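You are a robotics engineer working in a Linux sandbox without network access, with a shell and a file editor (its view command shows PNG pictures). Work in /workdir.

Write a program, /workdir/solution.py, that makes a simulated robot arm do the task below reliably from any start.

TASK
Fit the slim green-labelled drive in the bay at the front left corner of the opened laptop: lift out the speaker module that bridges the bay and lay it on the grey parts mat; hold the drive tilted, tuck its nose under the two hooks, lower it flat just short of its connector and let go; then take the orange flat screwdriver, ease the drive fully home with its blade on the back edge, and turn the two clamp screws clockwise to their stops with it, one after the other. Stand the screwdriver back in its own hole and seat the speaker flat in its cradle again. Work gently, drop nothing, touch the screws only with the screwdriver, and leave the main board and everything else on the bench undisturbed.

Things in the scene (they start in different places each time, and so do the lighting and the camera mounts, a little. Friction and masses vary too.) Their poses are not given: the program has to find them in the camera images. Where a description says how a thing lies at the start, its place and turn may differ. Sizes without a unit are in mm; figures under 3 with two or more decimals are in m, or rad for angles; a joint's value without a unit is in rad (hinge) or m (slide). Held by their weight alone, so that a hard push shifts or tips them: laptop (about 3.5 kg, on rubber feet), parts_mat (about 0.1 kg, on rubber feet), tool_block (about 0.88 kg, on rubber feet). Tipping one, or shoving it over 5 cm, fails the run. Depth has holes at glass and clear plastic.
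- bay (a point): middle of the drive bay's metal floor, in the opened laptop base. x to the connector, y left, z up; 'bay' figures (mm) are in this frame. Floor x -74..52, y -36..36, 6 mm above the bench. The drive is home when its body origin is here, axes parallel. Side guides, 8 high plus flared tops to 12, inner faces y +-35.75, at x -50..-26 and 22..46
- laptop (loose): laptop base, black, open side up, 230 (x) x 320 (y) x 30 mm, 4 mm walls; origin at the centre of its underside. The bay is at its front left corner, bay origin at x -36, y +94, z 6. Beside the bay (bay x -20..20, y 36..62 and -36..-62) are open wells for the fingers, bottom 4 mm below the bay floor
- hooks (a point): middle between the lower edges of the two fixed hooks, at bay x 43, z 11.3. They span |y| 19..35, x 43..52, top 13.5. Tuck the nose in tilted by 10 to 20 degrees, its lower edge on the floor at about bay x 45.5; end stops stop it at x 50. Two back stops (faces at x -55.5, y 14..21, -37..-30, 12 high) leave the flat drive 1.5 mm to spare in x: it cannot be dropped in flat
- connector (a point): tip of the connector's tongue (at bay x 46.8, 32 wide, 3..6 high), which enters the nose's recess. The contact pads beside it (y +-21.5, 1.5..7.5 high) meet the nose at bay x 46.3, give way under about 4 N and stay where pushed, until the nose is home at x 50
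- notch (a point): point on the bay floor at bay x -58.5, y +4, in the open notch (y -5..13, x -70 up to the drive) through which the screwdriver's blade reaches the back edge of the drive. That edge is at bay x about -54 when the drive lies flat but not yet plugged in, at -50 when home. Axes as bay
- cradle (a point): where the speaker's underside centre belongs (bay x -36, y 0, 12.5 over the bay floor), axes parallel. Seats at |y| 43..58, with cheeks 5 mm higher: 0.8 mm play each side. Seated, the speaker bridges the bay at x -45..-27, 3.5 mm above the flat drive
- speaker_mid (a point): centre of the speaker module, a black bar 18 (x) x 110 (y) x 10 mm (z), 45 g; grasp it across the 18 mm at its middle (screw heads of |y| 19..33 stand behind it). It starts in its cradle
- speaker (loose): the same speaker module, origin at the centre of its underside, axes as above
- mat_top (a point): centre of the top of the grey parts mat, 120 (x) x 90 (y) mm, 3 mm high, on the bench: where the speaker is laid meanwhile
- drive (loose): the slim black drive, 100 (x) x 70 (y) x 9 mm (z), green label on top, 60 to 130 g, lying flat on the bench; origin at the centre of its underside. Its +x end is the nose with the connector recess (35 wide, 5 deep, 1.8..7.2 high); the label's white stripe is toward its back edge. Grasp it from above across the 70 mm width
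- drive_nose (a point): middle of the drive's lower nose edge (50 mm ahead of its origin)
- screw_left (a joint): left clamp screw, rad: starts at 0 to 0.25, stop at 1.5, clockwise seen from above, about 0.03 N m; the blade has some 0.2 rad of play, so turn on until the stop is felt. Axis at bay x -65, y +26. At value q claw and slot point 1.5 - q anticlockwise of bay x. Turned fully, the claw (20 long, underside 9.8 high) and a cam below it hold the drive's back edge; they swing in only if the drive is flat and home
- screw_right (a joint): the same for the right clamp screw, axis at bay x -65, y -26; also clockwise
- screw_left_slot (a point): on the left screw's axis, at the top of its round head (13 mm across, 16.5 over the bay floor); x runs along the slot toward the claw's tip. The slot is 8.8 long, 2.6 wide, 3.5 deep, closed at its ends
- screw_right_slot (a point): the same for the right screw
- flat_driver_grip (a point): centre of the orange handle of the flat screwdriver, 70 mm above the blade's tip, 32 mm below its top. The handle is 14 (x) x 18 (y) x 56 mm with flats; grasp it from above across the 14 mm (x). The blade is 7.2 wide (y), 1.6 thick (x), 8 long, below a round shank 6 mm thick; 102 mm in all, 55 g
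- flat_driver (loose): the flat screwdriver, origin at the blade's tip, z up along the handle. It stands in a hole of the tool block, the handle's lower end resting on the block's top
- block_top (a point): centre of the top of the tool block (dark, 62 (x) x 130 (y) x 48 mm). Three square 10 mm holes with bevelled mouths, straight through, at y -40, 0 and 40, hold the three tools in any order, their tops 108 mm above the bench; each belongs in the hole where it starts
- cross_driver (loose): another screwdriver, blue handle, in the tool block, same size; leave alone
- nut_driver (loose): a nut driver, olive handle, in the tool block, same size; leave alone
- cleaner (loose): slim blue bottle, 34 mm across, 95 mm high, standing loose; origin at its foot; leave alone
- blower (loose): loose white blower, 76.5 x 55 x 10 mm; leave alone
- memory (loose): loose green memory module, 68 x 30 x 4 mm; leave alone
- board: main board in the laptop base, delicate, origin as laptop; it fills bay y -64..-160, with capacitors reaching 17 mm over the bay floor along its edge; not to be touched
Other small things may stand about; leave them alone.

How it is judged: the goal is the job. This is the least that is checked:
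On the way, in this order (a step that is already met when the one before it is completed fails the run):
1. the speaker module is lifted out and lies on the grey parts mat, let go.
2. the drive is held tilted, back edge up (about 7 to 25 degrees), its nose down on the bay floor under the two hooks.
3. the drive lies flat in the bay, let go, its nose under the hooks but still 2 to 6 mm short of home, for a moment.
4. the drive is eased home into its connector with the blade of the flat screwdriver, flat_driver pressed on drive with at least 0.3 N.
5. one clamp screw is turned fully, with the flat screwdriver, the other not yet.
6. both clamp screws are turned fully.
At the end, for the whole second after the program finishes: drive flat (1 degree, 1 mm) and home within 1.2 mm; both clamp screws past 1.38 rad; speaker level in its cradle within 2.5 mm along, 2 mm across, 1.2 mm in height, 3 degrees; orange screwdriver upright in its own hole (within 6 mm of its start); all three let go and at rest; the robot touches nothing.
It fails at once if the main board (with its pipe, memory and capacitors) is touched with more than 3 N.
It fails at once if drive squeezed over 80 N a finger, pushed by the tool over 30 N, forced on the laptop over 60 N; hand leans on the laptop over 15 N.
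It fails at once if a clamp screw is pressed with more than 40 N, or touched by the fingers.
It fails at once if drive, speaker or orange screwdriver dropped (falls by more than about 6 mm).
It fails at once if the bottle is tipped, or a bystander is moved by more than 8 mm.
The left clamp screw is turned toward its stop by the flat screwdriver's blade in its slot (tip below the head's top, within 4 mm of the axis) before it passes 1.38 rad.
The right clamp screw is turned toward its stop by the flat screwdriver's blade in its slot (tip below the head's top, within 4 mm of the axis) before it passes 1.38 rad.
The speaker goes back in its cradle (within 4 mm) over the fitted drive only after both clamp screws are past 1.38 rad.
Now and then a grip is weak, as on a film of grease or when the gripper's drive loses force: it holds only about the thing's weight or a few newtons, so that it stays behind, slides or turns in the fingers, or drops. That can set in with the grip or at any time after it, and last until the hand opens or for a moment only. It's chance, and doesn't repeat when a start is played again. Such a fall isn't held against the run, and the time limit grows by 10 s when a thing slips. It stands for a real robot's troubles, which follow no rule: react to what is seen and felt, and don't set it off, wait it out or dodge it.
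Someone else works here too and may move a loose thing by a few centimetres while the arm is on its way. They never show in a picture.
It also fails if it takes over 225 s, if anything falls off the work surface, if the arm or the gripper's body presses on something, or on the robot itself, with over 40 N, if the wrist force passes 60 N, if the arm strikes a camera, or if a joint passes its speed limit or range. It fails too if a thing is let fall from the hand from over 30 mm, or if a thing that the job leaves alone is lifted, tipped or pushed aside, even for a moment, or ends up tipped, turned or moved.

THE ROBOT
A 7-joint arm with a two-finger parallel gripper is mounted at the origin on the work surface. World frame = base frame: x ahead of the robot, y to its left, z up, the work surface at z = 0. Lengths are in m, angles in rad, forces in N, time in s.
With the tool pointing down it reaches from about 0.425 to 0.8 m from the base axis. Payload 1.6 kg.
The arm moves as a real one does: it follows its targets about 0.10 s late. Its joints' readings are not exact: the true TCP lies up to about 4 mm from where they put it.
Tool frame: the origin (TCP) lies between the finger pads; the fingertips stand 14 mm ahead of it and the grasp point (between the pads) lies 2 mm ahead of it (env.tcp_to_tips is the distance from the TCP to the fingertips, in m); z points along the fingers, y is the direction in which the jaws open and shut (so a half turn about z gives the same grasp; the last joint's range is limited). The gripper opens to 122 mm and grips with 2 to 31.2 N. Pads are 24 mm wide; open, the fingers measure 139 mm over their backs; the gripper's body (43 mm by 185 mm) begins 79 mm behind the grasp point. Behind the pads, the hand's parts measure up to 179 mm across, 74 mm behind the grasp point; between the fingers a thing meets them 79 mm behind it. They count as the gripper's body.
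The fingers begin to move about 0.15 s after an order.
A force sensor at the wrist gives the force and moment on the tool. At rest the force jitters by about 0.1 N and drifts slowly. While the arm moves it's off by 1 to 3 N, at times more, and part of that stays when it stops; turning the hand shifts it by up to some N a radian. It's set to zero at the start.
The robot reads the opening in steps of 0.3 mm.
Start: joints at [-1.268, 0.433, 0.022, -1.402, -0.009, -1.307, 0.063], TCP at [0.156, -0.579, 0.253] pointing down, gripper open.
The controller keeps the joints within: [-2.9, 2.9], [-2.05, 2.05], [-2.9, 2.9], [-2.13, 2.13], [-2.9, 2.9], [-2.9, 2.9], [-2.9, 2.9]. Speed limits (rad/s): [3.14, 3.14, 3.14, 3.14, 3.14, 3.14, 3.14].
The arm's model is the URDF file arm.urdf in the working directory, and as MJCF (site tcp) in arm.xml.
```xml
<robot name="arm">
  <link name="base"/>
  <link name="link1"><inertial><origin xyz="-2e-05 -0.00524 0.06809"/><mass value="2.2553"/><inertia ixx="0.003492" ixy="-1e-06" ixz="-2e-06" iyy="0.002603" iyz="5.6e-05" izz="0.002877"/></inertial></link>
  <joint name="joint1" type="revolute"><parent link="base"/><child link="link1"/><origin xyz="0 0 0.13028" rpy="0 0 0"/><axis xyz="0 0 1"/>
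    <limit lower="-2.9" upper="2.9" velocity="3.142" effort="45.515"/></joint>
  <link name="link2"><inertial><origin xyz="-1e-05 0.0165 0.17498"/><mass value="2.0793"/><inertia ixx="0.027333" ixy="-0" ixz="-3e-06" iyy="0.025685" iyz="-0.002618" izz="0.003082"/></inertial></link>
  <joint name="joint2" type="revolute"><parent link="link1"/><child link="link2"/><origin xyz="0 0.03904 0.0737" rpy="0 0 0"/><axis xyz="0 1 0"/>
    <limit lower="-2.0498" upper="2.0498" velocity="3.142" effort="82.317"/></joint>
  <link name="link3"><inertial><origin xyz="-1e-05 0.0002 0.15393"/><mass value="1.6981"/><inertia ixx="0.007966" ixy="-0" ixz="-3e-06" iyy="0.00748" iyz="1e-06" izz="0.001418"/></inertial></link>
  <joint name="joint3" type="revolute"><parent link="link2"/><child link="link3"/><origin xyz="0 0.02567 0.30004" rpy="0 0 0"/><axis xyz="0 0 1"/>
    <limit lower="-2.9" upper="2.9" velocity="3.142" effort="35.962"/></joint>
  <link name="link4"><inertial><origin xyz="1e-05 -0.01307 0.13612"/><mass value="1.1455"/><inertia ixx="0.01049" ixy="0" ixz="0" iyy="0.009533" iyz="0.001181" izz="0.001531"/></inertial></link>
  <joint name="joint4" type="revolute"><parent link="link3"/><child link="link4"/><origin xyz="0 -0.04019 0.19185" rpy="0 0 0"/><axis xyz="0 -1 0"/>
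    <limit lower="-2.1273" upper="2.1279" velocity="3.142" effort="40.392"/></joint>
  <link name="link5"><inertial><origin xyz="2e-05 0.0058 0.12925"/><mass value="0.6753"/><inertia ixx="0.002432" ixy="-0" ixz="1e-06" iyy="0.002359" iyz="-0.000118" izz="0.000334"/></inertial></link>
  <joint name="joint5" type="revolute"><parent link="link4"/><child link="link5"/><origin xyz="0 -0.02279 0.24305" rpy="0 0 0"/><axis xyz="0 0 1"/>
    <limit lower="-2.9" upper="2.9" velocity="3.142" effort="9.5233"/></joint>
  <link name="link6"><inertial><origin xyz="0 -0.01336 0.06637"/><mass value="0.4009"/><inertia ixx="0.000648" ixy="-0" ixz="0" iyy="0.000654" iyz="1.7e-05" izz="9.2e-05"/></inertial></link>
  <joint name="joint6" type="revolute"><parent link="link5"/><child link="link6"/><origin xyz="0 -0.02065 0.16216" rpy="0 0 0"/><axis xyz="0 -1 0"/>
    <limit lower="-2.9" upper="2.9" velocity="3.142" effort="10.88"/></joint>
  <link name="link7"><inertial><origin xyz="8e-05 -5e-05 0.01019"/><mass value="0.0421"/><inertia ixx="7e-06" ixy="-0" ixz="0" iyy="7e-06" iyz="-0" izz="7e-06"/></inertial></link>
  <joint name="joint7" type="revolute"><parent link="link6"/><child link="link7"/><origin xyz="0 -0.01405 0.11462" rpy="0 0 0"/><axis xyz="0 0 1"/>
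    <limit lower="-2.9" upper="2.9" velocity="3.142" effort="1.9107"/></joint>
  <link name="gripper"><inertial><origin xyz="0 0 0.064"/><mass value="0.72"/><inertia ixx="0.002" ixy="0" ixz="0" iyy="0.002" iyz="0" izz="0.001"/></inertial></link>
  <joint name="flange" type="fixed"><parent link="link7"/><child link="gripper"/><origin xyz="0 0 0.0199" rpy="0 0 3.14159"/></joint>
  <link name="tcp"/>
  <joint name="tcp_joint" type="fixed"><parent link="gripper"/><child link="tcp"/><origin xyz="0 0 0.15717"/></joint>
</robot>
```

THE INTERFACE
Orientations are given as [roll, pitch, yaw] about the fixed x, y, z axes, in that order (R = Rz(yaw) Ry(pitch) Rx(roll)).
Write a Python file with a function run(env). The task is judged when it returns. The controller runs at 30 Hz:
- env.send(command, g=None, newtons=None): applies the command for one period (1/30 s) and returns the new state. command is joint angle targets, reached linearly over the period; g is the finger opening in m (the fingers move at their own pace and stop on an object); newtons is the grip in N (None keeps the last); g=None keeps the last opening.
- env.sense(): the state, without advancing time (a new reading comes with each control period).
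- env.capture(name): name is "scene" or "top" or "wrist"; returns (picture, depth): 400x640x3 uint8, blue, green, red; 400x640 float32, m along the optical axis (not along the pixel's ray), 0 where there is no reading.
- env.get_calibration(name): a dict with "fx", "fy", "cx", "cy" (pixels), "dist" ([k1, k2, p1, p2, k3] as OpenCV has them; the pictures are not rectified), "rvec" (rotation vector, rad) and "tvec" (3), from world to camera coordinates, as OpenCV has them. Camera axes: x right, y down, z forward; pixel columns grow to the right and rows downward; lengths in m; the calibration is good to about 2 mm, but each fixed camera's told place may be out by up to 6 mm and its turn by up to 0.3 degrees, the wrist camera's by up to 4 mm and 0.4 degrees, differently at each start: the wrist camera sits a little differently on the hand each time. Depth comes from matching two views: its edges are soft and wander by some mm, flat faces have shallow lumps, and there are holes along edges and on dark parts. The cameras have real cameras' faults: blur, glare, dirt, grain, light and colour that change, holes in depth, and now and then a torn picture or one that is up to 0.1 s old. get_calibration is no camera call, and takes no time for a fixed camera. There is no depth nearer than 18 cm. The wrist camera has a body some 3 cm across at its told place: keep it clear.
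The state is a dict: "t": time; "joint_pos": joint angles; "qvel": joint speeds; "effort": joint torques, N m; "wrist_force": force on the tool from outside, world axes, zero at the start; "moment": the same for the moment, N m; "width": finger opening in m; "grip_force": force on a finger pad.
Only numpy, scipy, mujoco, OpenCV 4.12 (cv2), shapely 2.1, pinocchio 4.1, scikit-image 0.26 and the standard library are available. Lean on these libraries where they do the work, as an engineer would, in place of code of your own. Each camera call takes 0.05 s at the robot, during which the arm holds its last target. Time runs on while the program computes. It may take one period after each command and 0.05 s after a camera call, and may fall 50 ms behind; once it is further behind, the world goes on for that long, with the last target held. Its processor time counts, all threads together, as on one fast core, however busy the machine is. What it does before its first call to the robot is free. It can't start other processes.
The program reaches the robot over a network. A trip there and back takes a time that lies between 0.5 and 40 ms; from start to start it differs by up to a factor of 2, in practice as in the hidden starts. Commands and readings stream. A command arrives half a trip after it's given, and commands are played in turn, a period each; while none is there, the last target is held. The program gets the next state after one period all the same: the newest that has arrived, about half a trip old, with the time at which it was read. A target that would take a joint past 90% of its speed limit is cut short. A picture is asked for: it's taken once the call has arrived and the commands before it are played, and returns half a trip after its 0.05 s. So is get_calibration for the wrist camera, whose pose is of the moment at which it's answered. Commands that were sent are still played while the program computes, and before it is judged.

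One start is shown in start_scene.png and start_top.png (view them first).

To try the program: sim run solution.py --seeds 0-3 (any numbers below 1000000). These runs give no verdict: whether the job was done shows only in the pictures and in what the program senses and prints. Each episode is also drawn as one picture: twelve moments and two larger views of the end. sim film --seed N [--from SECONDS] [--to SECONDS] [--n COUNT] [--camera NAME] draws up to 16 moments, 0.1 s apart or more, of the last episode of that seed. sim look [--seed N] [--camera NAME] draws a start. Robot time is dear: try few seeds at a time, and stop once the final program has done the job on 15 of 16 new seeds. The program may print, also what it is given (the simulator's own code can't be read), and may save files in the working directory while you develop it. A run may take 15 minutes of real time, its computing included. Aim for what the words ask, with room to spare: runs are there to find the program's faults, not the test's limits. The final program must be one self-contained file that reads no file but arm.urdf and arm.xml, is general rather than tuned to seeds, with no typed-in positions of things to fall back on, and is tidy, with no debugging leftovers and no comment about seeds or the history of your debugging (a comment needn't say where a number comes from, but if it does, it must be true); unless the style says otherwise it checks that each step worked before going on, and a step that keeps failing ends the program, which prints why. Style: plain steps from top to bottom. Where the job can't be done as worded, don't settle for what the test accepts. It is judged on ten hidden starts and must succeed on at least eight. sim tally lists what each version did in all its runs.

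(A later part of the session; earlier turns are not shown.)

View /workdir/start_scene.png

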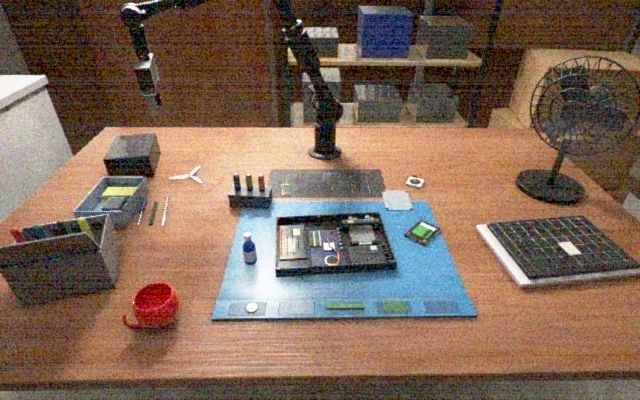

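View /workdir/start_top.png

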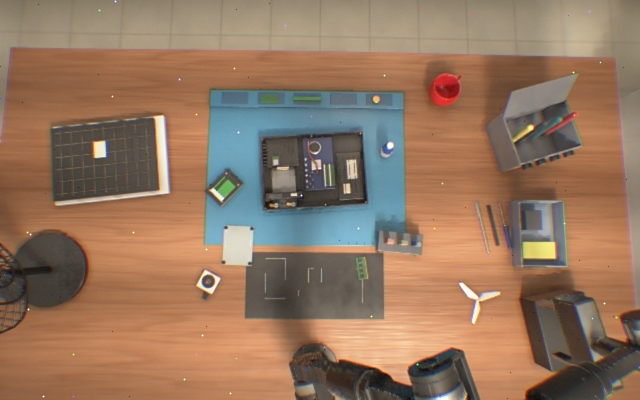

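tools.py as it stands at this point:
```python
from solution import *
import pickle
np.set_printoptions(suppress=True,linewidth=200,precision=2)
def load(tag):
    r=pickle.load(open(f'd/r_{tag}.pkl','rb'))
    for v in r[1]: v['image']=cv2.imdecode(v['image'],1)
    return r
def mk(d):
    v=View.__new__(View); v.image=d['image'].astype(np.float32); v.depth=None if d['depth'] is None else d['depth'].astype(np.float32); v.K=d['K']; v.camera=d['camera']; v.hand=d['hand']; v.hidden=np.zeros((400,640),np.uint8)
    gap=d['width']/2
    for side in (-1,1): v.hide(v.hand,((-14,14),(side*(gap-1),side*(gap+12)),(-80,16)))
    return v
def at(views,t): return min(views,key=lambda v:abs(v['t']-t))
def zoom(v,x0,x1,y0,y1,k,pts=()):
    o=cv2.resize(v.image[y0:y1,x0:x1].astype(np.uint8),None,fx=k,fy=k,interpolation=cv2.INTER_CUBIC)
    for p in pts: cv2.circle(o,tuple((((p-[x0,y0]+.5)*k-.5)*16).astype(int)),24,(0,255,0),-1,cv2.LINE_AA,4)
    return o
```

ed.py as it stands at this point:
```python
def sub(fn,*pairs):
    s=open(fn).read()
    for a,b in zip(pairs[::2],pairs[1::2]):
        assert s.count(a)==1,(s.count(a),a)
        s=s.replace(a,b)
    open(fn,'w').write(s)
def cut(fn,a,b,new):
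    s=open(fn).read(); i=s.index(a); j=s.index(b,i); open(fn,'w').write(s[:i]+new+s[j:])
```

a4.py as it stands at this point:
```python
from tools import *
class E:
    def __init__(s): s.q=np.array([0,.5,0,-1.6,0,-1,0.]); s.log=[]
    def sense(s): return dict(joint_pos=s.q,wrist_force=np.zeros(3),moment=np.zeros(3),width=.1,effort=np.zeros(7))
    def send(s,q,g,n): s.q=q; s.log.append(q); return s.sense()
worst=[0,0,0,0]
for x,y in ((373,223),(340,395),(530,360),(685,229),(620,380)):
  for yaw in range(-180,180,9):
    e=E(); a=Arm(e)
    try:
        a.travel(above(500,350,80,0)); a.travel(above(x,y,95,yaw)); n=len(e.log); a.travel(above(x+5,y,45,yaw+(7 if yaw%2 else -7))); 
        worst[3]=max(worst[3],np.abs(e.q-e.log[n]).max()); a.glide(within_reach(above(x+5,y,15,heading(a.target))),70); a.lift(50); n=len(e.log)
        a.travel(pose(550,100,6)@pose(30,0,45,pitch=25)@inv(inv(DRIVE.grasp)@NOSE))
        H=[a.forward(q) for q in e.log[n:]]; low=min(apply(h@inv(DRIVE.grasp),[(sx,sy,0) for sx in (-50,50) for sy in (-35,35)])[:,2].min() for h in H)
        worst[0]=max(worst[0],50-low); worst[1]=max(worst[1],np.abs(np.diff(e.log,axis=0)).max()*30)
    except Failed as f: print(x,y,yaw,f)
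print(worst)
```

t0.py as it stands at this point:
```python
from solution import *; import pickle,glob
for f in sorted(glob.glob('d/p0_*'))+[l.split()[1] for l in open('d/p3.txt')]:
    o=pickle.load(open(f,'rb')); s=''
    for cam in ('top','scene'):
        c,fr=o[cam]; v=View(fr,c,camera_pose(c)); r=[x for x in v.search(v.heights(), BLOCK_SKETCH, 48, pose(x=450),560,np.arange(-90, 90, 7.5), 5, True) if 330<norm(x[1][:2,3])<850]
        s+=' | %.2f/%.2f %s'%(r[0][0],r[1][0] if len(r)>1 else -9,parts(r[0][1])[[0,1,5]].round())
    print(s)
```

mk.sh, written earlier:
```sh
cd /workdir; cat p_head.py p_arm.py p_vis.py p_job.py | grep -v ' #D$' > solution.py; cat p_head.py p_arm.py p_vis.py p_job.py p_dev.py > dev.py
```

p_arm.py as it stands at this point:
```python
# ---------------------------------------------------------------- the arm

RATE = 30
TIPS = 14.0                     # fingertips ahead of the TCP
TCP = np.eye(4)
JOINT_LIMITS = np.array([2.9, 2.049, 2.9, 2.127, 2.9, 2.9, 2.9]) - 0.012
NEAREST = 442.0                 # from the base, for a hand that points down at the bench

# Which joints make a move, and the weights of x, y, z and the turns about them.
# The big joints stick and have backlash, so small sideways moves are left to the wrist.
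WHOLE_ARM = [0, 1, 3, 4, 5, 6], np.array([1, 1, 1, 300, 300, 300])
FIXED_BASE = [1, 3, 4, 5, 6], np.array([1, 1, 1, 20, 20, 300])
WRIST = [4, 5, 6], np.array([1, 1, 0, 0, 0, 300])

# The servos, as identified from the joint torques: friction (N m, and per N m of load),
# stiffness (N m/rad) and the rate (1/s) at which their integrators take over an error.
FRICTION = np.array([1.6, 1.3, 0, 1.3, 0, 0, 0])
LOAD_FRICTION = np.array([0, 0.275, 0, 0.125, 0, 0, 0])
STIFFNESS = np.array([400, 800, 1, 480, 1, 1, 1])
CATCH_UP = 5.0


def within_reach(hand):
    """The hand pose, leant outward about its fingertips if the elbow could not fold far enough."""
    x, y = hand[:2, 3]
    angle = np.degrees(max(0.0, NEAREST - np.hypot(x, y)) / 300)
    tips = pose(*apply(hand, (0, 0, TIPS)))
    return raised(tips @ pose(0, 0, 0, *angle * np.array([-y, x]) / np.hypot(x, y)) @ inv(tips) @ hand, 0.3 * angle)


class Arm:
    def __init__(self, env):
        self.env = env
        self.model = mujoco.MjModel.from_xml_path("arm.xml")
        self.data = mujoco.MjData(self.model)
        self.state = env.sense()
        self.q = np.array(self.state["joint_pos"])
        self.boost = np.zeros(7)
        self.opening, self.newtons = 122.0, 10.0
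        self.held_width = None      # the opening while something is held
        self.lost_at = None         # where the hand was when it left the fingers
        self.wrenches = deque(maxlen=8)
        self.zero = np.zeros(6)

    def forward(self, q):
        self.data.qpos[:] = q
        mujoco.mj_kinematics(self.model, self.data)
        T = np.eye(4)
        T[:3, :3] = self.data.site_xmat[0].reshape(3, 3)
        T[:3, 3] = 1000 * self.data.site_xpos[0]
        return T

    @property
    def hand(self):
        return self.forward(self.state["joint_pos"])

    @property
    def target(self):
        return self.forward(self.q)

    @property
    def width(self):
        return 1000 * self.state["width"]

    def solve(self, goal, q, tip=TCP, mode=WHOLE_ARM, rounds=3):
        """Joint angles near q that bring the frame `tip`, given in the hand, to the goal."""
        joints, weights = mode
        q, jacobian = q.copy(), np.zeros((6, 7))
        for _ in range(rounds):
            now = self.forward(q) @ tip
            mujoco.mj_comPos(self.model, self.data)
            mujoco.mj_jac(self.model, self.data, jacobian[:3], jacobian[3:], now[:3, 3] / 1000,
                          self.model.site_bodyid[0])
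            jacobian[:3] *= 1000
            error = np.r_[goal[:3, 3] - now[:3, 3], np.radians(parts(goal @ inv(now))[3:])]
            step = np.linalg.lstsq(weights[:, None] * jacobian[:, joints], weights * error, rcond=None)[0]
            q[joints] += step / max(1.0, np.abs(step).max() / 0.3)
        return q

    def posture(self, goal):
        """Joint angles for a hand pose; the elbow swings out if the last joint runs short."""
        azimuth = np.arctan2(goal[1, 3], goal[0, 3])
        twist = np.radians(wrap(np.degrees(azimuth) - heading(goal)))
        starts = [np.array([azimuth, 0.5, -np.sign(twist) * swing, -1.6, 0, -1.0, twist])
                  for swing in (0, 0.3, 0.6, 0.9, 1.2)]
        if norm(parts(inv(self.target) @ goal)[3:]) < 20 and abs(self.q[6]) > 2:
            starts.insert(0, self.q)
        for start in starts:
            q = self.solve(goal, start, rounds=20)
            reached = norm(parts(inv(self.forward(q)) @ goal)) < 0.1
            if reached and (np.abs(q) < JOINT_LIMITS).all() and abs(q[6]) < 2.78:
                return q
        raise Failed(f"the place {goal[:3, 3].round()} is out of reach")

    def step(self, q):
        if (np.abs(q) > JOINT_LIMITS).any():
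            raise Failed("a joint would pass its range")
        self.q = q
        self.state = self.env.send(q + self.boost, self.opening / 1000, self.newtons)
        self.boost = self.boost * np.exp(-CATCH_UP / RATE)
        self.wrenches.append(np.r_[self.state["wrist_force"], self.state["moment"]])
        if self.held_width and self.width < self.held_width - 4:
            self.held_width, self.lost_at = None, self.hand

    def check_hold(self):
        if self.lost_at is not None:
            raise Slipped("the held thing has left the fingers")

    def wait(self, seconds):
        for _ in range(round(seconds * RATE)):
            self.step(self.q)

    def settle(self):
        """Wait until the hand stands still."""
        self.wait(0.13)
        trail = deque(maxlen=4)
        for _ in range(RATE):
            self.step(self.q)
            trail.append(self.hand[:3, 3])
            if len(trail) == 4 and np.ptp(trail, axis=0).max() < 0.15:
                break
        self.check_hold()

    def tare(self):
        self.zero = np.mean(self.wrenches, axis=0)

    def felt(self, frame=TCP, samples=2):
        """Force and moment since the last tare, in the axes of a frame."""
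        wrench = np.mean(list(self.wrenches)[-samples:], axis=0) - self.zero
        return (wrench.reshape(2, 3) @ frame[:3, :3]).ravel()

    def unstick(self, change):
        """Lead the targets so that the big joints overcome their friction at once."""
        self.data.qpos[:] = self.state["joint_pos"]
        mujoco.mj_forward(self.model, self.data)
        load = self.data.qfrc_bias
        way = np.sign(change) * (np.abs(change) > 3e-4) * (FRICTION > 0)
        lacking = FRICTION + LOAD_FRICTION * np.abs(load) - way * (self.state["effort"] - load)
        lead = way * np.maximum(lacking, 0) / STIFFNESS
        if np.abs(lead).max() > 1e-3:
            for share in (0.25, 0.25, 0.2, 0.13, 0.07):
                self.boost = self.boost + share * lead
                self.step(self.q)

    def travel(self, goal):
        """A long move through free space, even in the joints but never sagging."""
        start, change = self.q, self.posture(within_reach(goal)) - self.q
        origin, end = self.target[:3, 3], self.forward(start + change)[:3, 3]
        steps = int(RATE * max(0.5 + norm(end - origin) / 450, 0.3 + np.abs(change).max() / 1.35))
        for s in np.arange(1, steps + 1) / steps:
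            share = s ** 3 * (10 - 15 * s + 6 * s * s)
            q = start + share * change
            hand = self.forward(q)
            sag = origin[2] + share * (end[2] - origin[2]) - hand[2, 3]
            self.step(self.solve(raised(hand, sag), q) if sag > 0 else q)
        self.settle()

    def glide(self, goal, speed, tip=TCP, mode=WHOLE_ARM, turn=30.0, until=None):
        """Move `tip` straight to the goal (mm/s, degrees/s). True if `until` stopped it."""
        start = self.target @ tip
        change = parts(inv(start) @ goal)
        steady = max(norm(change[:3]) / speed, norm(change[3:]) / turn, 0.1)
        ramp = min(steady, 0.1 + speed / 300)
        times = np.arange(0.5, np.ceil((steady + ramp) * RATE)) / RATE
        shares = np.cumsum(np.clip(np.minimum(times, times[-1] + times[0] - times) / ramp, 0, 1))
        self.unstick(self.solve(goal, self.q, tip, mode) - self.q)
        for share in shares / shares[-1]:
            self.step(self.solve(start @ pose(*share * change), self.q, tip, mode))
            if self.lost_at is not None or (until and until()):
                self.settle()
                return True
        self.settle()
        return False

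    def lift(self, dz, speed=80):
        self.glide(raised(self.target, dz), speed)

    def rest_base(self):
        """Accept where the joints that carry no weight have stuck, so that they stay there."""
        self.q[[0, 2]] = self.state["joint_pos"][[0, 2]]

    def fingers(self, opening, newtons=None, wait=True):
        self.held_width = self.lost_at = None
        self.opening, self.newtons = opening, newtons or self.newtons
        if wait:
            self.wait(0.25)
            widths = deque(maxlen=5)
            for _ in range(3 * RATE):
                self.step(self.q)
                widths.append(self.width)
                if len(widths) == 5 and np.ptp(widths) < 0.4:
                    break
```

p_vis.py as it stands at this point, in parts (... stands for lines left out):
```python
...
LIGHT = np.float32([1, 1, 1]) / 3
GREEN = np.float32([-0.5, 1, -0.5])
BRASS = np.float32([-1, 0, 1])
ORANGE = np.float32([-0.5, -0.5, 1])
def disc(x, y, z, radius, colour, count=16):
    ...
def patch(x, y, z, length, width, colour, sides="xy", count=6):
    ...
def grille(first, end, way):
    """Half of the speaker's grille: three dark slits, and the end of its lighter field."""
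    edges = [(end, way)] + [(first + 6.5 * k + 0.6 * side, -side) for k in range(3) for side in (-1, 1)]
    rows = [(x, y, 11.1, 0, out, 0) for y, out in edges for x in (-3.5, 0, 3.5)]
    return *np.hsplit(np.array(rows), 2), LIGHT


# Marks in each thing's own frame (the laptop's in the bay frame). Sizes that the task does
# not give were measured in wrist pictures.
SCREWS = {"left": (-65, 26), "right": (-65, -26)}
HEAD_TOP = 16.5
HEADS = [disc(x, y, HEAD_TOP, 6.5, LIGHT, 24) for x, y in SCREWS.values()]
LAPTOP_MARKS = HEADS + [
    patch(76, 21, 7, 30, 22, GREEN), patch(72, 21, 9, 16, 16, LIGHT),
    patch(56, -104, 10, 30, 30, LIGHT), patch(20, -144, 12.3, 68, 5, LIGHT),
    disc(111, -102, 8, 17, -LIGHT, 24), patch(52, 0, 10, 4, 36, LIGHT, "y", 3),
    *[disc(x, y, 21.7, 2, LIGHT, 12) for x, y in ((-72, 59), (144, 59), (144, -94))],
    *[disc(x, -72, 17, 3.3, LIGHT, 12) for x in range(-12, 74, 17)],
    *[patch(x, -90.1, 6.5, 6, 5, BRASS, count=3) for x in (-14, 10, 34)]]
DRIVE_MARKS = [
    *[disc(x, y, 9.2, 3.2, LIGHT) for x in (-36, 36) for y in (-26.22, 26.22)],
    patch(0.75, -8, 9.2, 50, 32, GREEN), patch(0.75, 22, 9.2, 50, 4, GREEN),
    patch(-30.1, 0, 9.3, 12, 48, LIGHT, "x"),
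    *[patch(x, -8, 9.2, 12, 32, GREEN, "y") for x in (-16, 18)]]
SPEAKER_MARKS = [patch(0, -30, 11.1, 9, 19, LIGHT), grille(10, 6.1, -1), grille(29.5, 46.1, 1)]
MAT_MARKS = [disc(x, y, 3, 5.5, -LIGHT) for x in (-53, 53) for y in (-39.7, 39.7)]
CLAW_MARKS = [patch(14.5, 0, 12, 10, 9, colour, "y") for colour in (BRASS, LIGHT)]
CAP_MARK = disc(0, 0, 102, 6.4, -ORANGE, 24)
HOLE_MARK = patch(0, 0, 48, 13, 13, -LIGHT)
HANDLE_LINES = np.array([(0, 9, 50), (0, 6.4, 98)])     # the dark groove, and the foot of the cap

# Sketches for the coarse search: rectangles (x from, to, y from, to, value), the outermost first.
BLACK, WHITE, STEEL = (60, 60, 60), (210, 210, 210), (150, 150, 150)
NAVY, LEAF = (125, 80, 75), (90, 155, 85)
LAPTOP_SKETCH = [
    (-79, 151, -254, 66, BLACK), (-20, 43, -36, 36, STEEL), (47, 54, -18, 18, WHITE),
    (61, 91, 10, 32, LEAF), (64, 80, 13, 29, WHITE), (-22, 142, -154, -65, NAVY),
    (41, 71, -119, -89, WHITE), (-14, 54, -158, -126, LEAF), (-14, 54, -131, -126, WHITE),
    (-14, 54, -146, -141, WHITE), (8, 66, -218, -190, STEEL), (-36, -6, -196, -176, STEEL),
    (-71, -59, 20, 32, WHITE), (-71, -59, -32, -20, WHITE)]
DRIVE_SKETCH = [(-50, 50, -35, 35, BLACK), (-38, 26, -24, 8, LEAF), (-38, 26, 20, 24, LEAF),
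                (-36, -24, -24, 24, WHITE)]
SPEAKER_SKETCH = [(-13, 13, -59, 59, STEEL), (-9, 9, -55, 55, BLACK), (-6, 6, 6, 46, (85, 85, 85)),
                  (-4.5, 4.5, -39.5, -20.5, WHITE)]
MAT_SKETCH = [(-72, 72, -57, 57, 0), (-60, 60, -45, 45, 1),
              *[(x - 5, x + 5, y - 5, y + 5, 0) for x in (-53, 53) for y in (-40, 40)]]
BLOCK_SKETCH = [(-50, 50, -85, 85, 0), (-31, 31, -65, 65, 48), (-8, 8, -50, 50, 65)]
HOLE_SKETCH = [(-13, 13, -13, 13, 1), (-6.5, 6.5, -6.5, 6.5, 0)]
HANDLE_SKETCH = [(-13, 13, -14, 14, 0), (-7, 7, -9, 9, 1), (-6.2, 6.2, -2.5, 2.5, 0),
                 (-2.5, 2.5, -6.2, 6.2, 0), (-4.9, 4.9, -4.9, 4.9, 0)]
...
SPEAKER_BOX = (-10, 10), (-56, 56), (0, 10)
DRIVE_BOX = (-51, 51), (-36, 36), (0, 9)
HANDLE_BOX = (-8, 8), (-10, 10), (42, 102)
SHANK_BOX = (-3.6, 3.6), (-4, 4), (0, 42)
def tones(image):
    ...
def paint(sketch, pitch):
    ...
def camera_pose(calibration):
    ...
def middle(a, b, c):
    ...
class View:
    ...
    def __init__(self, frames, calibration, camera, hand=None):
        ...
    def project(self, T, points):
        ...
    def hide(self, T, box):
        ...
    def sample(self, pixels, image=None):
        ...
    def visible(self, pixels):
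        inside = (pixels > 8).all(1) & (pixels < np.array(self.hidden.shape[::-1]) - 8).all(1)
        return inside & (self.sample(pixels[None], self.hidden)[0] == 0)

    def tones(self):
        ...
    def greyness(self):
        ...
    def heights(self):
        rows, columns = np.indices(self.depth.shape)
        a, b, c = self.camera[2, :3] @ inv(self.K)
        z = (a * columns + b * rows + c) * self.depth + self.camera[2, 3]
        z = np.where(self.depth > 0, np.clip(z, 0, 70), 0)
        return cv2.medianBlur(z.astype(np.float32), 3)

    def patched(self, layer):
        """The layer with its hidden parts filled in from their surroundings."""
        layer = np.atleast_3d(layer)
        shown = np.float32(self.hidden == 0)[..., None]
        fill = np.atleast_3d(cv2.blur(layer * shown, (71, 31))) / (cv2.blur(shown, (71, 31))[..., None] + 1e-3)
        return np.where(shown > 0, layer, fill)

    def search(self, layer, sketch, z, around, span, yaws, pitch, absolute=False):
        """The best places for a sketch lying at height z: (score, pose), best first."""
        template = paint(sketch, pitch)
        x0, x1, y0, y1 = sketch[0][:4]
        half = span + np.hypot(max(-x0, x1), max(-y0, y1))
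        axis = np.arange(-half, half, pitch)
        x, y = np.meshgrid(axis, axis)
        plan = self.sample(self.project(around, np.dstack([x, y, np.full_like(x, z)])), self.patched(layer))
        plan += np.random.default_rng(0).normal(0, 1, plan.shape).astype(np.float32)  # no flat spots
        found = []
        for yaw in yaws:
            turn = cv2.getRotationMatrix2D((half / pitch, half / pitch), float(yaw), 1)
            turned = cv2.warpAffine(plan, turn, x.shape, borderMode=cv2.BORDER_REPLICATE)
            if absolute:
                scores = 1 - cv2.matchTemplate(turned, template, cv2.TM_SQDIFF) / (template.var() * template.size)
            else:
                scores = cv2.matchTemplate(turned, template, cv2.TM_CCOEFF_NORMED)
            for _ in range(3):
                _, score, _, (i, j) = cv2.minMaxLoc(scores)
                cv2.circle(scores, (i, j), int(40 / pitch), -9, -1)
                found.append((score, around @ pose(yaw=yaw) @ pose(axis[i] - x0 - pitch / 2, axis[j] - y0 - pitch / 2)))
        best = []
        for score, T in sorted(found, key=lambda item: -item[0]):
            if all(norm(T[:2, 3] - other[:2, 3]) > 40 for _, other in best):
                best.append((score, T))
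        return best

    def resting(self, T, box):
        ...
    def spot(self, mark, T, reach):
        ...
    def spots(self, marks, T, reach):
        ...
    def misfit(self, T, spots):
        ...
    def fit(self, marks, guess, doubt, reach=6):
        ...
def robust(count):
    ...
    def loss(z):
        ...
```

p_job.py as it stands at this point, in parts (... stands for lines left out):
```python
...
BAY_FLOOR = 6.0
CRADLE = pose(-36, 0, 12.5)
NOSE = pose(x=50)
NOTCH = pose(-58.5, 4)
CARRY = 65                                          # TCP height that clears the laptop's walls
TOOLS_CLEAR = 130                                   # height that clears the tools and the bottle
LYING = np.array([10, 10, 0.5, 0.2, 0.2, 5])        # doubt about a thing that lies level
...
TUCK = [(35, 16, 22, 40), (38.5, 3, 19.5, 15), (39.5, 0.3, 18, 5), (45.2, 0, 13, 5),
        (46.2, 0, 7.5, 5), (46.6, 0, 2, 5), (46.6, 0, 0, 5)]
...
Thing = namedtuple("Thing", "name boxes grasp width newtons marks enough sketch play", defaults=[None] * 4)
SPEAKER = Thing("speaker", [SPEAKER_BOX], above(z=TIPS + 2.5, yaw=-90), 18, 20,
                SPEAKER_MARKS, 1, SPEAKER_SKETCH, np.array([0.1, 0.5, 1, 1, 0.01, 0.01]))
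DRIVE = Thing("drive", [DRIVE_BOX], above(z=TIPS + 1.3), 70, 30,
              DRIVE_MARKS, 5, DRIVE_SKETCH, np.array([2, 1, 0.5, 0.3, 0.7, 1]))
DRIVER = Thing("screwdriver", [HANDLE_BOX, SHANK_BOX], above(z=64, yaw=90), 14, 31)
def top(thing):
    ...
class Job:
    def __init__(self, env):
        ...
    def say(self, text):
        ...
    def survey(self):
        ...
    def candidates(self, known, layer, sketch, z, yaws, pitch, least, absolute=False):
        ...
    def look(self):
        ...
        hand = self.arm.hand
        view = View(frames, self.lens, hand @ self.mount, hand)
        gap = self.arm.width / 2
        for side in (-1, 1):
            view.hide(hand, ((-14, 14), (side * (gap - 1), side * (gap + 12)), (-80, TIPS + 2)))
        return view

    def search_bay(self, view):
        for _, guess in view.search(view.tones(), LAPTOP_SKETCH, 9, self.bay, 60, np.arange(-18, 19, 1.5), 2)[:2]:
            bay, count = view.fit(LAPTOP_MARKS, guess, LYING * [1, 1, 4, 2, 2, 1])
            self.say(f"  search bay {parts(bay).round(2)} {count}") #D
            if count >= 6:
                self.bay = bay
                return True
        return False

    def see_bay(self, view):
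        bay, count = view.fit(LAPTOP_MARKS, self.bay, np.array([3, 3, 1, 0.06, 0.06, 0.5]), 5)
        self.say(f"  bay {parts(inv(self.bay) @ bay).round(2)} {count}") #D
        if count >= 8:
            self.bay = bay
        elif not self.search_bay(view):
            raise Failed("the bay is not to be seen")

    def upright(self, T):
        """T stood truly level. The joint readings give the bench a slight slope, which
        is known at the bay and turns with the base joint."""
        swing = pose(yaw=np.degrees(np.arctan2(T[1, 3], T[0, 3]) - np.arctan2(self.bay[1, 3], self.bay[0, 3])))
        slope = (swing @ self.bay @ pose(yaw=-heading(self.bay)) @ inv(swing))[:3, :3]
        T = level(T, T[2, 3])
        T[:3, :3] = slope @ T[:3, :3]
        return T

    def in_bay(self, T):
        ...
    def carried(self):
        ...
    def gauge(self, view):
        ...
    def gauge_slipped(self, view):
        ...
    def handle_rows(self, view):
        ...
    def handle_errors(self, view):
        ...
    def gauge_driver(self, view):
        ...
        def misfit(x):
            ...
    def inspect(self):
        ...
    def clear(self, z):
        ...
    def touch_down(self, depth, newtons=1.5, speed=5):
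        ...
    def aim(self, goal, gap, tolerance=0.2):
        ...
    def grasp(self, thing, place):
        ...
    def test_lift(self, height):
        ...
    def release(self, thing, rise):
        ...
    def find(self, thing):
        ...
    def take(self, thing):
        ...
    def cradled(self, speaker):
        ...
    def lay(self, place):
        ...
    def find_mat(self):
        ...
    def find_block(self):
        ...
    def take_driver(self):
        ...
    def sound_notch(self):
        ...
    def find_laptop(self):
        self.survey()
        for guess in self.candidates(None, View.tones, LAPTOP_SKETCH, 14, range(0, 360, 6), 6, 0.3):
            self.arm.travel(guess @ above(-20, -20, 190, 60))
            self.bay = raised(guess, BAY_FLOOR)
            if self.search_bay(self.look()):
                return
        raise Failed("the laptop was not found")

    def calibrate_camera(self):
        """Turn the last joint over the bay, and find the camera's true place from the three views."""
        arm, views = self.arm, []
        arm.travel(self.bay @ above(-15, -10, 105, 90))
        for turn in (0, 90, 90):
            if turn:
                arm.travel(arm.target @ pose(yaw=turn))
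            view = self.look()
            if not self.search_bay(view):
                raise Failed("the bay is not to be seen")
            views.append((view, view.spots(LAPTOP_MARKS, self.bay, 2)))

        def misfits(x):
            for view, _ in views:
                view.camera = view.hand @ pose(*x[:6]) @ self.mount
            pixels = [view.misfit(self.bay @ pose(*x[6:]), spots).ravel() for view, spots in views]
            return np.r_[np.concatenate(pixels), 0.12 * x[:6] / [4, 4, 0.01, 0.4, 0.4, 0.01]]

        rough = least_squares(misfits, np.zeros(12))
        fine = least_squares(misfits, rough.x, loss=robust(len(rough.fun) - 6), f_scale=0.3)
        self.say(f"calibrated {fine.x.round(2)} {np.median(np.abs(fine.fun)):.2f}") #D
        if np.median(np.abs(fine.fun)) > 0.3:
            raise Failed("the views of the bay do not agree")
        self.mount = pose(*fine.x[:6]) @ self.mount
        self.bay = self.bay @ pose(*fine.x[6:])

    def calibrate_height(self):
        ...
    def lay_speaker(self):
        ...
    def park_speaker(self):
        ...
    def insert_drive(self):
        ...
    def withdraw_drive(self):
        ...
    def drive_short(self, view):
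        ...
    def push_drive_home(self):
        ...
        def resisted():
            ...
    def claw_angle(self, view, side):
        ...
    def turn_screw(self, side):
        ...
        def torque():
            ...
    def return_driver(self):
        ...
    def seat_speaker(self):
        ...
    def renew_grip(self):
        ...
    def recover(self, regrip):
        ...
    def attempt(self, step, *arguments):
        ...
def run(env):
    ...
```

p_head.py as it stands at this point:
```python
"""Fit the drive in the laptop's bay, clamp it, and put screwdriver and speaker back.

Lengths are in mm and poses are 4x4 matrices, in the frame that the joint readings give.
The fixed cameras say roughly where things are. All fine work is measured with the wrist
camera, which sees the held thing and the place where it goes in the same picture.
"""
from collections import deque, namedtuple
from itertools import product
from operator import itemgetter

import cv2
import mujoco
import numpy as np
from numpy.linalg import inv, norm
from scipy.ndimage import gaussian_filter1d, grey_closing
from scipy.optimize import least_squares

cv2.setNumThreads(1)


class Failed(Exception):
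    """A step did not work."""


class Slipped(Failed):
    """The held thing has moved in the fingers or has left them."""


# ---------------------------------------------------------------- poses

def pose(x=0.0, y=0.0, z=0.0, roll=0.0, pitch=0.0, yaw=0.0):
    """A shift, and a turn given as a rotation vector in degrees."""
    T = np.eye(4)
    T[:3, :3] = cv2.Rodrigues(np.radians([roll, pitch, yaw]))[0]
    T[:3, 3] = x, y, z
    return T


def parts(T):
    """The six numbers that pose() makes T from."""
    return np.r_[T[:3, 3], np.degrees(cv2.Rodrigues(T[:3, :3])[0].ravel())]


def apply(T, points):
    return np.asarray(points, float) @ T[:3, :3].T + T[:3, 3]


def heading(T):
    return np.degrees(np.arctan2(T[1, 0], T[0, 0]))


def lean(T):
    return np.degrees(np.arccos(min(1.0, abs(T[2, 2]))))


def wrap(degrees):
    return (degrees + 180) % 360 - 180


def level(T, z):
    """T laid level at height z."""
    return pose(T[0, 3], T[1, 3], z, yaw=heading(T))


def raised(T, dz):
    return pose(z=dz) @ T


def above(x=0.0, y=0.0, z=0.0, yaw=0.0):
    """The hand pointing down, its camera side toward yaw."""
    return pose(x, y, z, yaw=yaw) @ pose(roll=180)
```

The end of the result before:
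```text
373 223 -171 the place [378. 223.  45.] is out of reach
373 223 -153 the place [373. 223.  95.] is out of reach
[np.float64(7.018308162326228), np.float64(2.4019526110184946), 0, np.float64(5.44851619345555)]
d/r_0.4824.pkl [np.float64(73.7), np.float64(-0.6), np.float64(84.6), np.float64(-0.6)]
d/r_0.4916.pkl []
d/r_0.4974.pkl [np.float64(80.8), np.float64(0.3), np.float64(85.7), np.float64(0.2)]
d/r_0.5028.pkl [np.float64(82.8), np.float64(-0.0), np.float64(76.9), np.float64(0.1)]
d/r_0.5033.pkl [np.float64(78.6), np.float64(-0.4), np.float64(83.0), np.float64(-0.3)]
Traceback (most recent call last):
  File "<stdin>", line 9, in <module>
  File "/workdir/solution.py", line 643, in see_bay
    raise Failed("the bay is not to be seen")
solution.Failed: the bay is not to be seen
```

```bash
cd /workdir; cat > a8.py <<'E'
from tools import *; import glob
for f in sorted(glob.glob('d/r_*')):
    log,V,fin=load(f[4:-4]); o=[]
    for k,d in enumerate(V[4:-1],4):
        if d['bay'] is V[k+1]['bay'] or np.allclose(d['bay'],V[k+1]['bay']): continue
        v=mk(d)
        if d['held']:
            for b in {'speaker':SPEAKER,'drive':DRIVE,'screwdriver':DRIVER}[d['held']].boxes: v.hide(v.hand@d['grip'],b)
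        T,n=v.fit(LAPTOP_MARKS,d['bay'],np.array([3,3,1,.06,.06,.5]),5)
        s=v.search(v.tones(), LAPTOP_SKETCH, 9, d['bay']@pose(20,-15,yaw=5), 60, np.arange(-18, 19, 1.5), 2)[0]
        o.append('%.0f:%d/%s'%(d['t'],n,'ok' if norm(s[1][:2,3]-T[:2,3])<4 else 'BAD'))
    print(f,' '.join(o))
E
python3 a8.py; python3 - <<'E'
import sys,os; sys.path.insert(0,'/workdir'); os.chdir('/workdir')
from tools import *
class E:
    def sense(s): return dict(joint_pos=np.zeros(7))
a=Arm(E())
for s in (-1.2,-.9,-.6,0,.6,.9,1.2): print(s,[a.solve(above(442,0,z),np.array([0,.5,s,-1.6,0,-1,0]),rounds=30)[[3,6]].round(3).tolist() for z in (15,45,95)])
E
```

```text
d/r_0.4824.pkl 12:14/ok 17:11/ok 42:13/ok 44:12/BAD 46:13/BAD 47:13/BAD 48:13/BAD 50:14/BAD 52:13/BAD 55:16/ok 72:15/ok 74:11/ok 76:12/ok 85:12/ok 87:15/ok 88:13/ok 89:15/ok 89:14/ok 98:12/ok 101:18/ok 102:17/ok 103:17/ok 112:12/ok 137:11/ok 138:12/ok 139:12/ok
d/r_0.4916.pkl 13:15/ok 17:13/ok
d/r_0.4974.pkl 12:16/ok 17:16/ok 41:12/ok 43:13/BAD 44:12/BAD 46:12/BAD 47:12/BAD 49:15/BAD 51:13/BAD 54:16/ok 71:15/ok 73:11/ok 74:14/BAD 84:12/ok 86:15/ok 87:14/ok 88:12/ok 98:9/ok 101:18/ok 102:17/ok 103:17/ok 113:13/ok 140:16/ok 141:13/ok 142:13/ok
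d/r_0.5028.pkl 12:15/ok 17:14/ok 50:12/BAD 52:12/BAD 54:12/BAD 55:13/BAD 57:11/BAD 59:15/BAD 60:12/BAD 63:15/ok 80:15/ok 82:10/BAD 83:12/BAD 92:13/ok 94:15/ok 95:11/ok 96:11/ok 97:11/ok 106:11/ok 108:18/ok 109:18/ok 110:18/ok 119:11/ok 145:15/BAD 146:11/ok 147:12/ok 148:12/ok
d/r_0.5033.pkl 12:17/ok 17:13/ok 44:12/BAD 46:12/BAD 47:13/BAD 49:12/BAD 50:10/BAD 52:12/BAD 54:10/BAD 57:17/ok 74:16/ok 76:13/ok 77:14/BAD 86:14/ok 88:15/ok 89:14/BAD 90:14/BAD 91:14/BAD 91:14/BAD 100:12/ok 103:18/ok 104:17/ok 105:17/ok 113:12/ok 139:14/ok 140:13/ok 141:13/ok 142:13/ok 142:14/ok
d/r_0.5047.pkl 13:14/ok 17:15/ok 41:12/ok 43:13/BAD 45:13/BAD 46:13/BAD 48:13/BAD 50:15/BAD 51:13/BAD 55:15/ok 71:16/ok 74:11/ok 75:10/ok 84:12/ok 85:13/ok 86:10/ok 87:8/BAD 88:8/BAD 89:8/BAD 98:11/ok 100:18/ok 102:16/ok 103:16/ok 111:11/BAD 137:15/ok 138:13/ok 139:13/ok
d/r_0.5051.pkl 12:16/ok 17:14/ok 42:12/ok 44:13/BAD 45:12/BAD 47:12/BAD 49:13/BAD 50:15/BAD 52:13/BAD 55:15/ok 72:15/ok 74:11/ok 75:12/BAD 84:13/ok 86:14/ok 87:10/ok 88:11/BAD 88:10/BAD 97:10/ok 100:17/ok 101:16/ok 102:17/ok 103:16/ok 111:12/ok 137:13/BAD 138:13/ok 139:13/ok
-1.2 [[-1.912, -0.941], [-1.896, -0.871], [-1.86, -0.749]]
-0.9 [[-1.94, -0.71], [-1.926, -0.622], [-1.892, -0.487]]
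-0.6 [[-1.985, -0.441], [-1.971, -0.362], [-1.936, -0.254]]
0 [[-2.1, 0.075], [-2.08, 0.075], [-2.035, 0.075]]
0.6 [[-2.213, 0.497], [-2.186, 0.414], [-2.132, 0.309]]
0.9 [[-2.26, 0.692], [-2.231, 0.58], [-2.173, 0.427]]
1.2 [[-2.297, 0.89], [-2.268, 0.764], [-2.208, 0.569]]
```

```bash
cd /workdir; python3 - <<'E'
from ed import *
cut('p_arm.py',"        starts = [np.array(","        raise Failed(f\"the place",'''        # Each start comes with the room that it must leave the elbow and the last joint.
        starts = [(self.q, 0, 0.02)] if abs(self.q[6]) > 2 and abs(wrap(heading(goal) - heading(self.target))) < 20 else []
        starts.append(([azimuth, 0.5, 0, -1.6, 0, -1, twist], 0, 0.17))
        for swing in (-0.3, 0.3, -0.6, 0.6, -0.9, 0.9, -1.2, -1.45):
            starts.append(([azimuth, 0.5, swing, -1.6, 0, -1, twist % (-2 * np.pi * np.sign(swing))], 0.1, 0.17))
        for start, elbow, last in starts:
            q = self.solve(goal, np.array(start), rounds=20)
            reached = norm(parts(inv(self.forward(q)) @ goal)) < 0.1
            if reached and (np.abs(q) + [0, 0, 0, elbow, 0, 0, last] < JOINT_LIMITS).all():
                return q
''')
sub('p_arm.py',"            sag = origin[2] + share * (end[2] - origin[2]) - hand[2, 3]","            arch = 30 * abs(change[2]) * np.sin(np.pi * share)      # a swinging elbow bends the path\n            sag = origin[2] + share * (end[2] - origin[2]) + arch - hand[2, 3]")
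sub('p_vis.py',"DRIVE_SKETCH =","BAY_SKETCH = [(-79, 100, -125, 66, BLACK), *LAPTOP_SKETCH[1:]]\nDRIVE_SKETCH =")
cut('p_job.py',"    def search_bay","    def upright",'''    def see_bay(self, view, tilt=0.06):
        """Bring the bay's pose up to date; search the picture if the laptop is not quite where it was."""
        doubt = np.array([3, 3, 1, tilt, tilt, 1])
        fits = [view.fit(LAPTOP_MARKS, self.bay, doubt, 5)]
        if fits[0][1] < 10:
            found = view.search(view.tones(), BAY_SKETCH, 9, self.bay, 60, np.arange(-18, 19, 1.5), 2)
            fits += [view.fit(LAPTOP_MARKS, guess, doubt * [2, 2, 2, 1, 1, 1]) for _, guess in found[:2]]
        bay, count = max(fits, key=itemgetter(1))
        self.say(f"  bay {parts(inv(self.bay) @ bay).round(2)} {[f[1] for f in fits]}") #D
        if count < 6:
            raise Failed("the bay is not to be seen")
        self.bay = bay

''')
sub('p_job.py','''            if self.search_bay(self.look()):
                return
''','''            with suppress(Failed):
                return self.see_bay(self.look(), tilt=0.4)
''','''            if not self.search_bay(view):
                raise Failed("the bay is not to be seen")
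            views''','''            self.see_bay(view, tilt=0.4)
            views''')
sub('p_head.py',"from itertools","from contextlib import suppress\nfrom itertools")
E
sh mk.sh; python3 a4.py; sed -i 's/v.tones(), LAPTOP_SKETCH/v.tones(), BAY_SKETCH/' a8.py; python3 a8.py; cat > a9.py <<'E'
from tools import *; import glob
for f in sorted(glob.glob('d/r_*')):
    log,V,fin=load(f[4:-4]); j=Job.__new__(Job); j.bay=V[0]['bay']; o=[]
    for k in range(4):
        v=mk(V[k]); j.see_bay(v,.4); o.append((parts(inv(j.bay)@V[k+1]['bay'])[:3].round(1).tolist(),len(v.spots(LAPTOP_MARKS,j.bay,2)[0])))
    print(o)
E
python3 a9.py
```

```text
[np.float64(3.4903388086497245), np.float64(2.358944176306479), 0, np.float64(0.25408083421442784)]
d/r_0.4824.pkl 12:14/ok 17:11/ok 42:13/BAD 44:12/BAD 46:13/ok 47:13/ok 48:13/ok 50:14/BAD 52:13/BAD 55:16/ok 72:15/ok 74:11/ok 76:12/ok 85:12/ok 87:15/ok 88:13/ok 89:15/ok 89:14/ok 98:12/ok 101:18/ok 102:17/ok 103:17/ok 112:12/ok 137:11/ok 138:12/ok 139:12/ok
d/r_0.4916.pkl 13:15/ok 17:13/ok
d/r_0.4974.pkl 12:16/ok 17:16/ok 41:12/BAD 43:13/BAD 44:12/BAD 46:12/BAD 47:12/BAD 49:15/BAD 51:13/BAD 54:16/ok 71:15/ok 73:11/ok 74:14/ok 84:12/ok 86:15/ok 87:14/BAD 88:12/BAD 98:9/ok 101:18/ok 102:17/ok 103:17/ok 113:13/ok 140:16/ok 141:13/ok 142:13/ok
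d/r_0.5028.pkl 12:15/ok 17:14/ok 50:12/BAD 52:12/BAD 54:12/BAD 55:13/BAD 57:11/BAD 59:15/BAD 60:12/BAD 63:15/ok 80:15/ok 82:10/ok 83:12/ok 92:13/ok 94:15/ok 95:11/ok 96:11/ok 97:11/ok 106:11/ok 108:18/ok 109:18/ok 110:18/ok 119:11/ok 145:15/ok 146:11/ok 147:12/ok 148:12/ok
d/r_0.5033.pkl 12:17/ok 17:13/ok 44:12/BAD 46:12/BAD 47:13/BAD 49:12/BAD 50:10/BAD 52:12/BAD 54:10/BAD 57:17/ok 74:16/ok 76:13/ok 77:14/ok 86:14/ok 88:15/BAD 89:14/BAD 90:14/BAD 91:14/BAD 91:14/BAD 100:12/ok 103:18/ok 104:17/ok 105:17/ok 113:12/ok 139:14/ok 140:13/ok 141:13/ok 142:13/ok 142:14/ok
d/r_0.5047.pkl 13:14/ok 17:15/ok 41:12/ok 43:13/BAD 45:13/BAD 46:13/BAD 48:13/BAD 50:15/BAD 51:13/BAD 55:15/ok 71:16/ok 74:11/ok 75:10/ok 84:12/ok 85:13/ok 86:10/ok 87:8/ok 88:8/ok 89:8/ok 98:11/ok 100:18/ok 102:16/ok 103:16/ok 111:11/ok 137:15/ok 138:13/ok 139:13/ok
d/r_0.5051.pkl 12:16/ok 17:14/ok 42:12/BAD 44:13/ok 45:12/ok 47:12/BAD 49:13/BAD 50:15/BAD 52:13/BAD 55:15/ok 72:15/ok 74:11/ok 75:12/ok 84:13/ok 86:14/ok 87:10/ok 88:11/BAD 88:10/BAD 97:10/ok 100:17/ok 101:16/ok 102:17/ok 103:16/ok 111:12/ok 137:13/ok 138:13/ok 139:13/ok
[([0.0, 0.0, 0.0], 19), ([0.0, -0.0, -0.0], 18), ([-0.0, -0.0, -0.0], 17), ([1.0, 0.2, 0.1], 16)]
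[([-0.0, -0.0, -0.1], 19), ([-0.0, 0.0, 0.0], 18), ([-0.0, 0.0, -0.0], 17), ([2.2, 2.9, 0.1], 18)]
[([0.0, -0.0, -0.0], 19), ([0.0, -0.0, -0.0], 18), ([-0.0, 0.0, 0.0], 17), ([2.8, -3.3, 0.1], 17)]
[([0.0, -0.0, 0.0], 19), ([0.0, -0.0, -0.0], 18), ([0.0, -0.0, 0.0], 17), ([1.9, -2.1, 0.0], 16)]
[([0.0, -0.0, -0.0], 19), ([-0.0, 0.0, 0.0], 18), ([0.0, -0.0, 0.0], 17), ([1.9, -2.9, -0.2], 16)]
[([0.0, -0.0, -0.1], 19), ([-0.0, -0.0, -0.0], 18), ([0.0, 0.0, 0.0], 17), ([0.9, 0.5, -0.1], 16)]
[([-0.0, -0.0, -0.0], 19), ([-0.0, 0.0, 0.0], 18), ([-0.0, -0.0, -0.0], 17), ([2.1, -0.3, -0.0], 17)]
```

```bash
cd /workdir; python3 - <<'E'
from ed import *
cut('p_vis.py',"    def patched","    def search","")
sub('p_vis.py',"        plan = self.sample(self.project(around, np.dstack([x, y, np.full_like(x, z)])), self.patched(layer))\n",
'''        pixels = self.project(around, np.dstack([x, y, np.full_like(x, z)]))
        plan, shown = self.sample(pixels, layer), self.visible(pixels)
        plan[~shown] = np.median(plan[shown][::7], axis=0) if shown.any() else 0
''',
'''        inside = (pixels > 8).all(1) & (pixels < np.array(self.hidden.shape[::-1]) - 8).all(1)
        return inside & (self.sample(pixels[None], self.hidden)[0] == 0)''','''        inside = (pixels > 8).all(-1) & (pixels < np.array(self.hidden.shape[::-1]) - 8).all(-1)
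        return inside & (self.sample(pixels.reshape(len(pixels), -1, 2), self.hidden).reshape(inside.shape) == 0)''')
E
sh mk.sh; python3 a8.py; sed -i 's/v.tones(), BAY_SKETCH/v.tones(), LAPTOP_SKETCH/' a8.py; python3 a8.py | grep -o BAD | wc -l; python3 t0.py | cut -c1-40
```

```text
d/r_0.4824.pkl 12:14/ok 17:11/ok 42:13/ok 44:12/ok 46:13/ok 47:13/ok 48:13/ok 50:14/ok 52:13/ok 55:16/ok 72:15/ok 74:11/ok 76:12/ok 85:12/ok 87:15/ok 88:13/ok 89:15/ok 89:14/ok 98:12/BAD 101:18/ok 102:17/ok 103:17/ok 112:12/ok 137:11/ok 138:12/ok 139:12/ok
d/r_0.4916.pkl 13:15/ok 17:13/ok
d/r_0.4974.pkl 12:16/ok 17:16/ok 41:12/BAD 43:13/ok 44:12/ok 46:12/ok 47:12/ok 49:15/ok 51:13/ok 54:16/ok 71:15/ok 73:11/ok 74:14/ok 84:12/ok 86:15/ok 87:14/ok 88:12/ok 98:9/ok 101:18/ok 102:17/ok 103:17/ok 113:13/ok 140:16/ok 141:13/ok 142:13/ok
d/r_0.5028.pkl 12:15/ok 17:14/ok 50:12/BAD 52:12/ok 54:12/ok 55:13/ok 57:11/ok 59:15/ok 60:12/ok 63:15/ok 80:15/ok 82:10/ok 83:12/BAD 92:13/ok 94:15/BAD 95:11/BAD 96:11/BAD 97:11/BAD 106:11/BAD 108:18/ok 109:18/ok 110:18/ok 119:11/ok 145:15/ok 146:11/ok 147:12/ok 148:12/ok
d/r_0.5033.pkl 12:17/ok 17:13/ok 44:12/ok 46:12/ok 47:13/ok 49:12/ok 50:10/ok 52:12/ok 54:10/ok 57:17/ok 74:16/ok 76:13/BAD 77:14/BAD 86:14/ok 88:15/BAD 89:14/BAD 90:14/BAD 91:14/BAD 91:14/BAD 100:12/BAD 103:18/ok 104:17/ok 105:17/ok 113:12/ok 139:14/ok 140:13/ok 141:13/ok 142:13/ok 142:14/ok
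d/r_0.5047.pkl 13:14/ok 17:15/ok 41:12/ok 43:13/ok 45:13/ok 46:13/ok 48:13/ok 50:15/ok 51:13/ok 55:15/ok 71:16/ok 74:11/ok 75:10/ok 84:12/ok 85:13/ok 86:10/ok 87:8/ok 88:8/ok 89:8/ok 98:11/ok 100:18/ok 102:16/ok 103:16/ok 111:11/BAD 137:15/ok 138:13/ok 139:13/ok
d/r_0.5051.pkl 12:16/ok 17:14/ok 42:12/BAD 44:13/ok 45:12/ok 47:12/ok 49:13/ok 50:15/ok 52:13/ok 55:15/ok 72:15/ok 74:11/BAD 75:12/BAD 84:13/ok 86:14/ok 87:10/BAD 88:11/BAD 88:10/BAD 97:10/BAD 100:17/ok 101:16/ok 102:17/ok 103:16/ok 111:12/BAD 137:13/ok 138:13/ok 139:13/ok
49
 | 0.81/0.23 [ 555. -434.   15.] | 0.29/
 | 0.84/0.26 [ 389. -358.  -38.] | 0.43/
 | 0.86/0.31 [ 504. -301.    0.] | 0.33/
 | 0.80/0.29 [ 401. -399.  -38.] | 0.38/
 | 0.83/0.23 [ 447. -330.  -23.] | 0.34/
 | 0.82/0.27 [ 464. -423.    7.] | 0.39/
 | 0.87/0.23 [ 485. -426.   15.] | 0.31/
 | 0.87/0.22 [ 585. -353.   15.] | 0.35/
 | 0.83/0.32 [ 464. -351.    0.] | 0.30/
 | 0.86/0.21 [ 534. -306.    0.] | 0.28/
 | 0.90/0.26 [ 402. -260.    7.] | 0.30/
 | 0.79/0.30 [ 408. -411.  -23.] | 0.31/
 | 0.85/0.28 [ 439. -431.    0.] | 0.33/
 | 0.79/0.22 [ 458. -338.    7.] | 0.30/
 | 0.74/0.32 [ 537. -389.  -23.] | 0.29/
 | 0.81/0.26 [ 564. -226.    0.] | 0.27/
```

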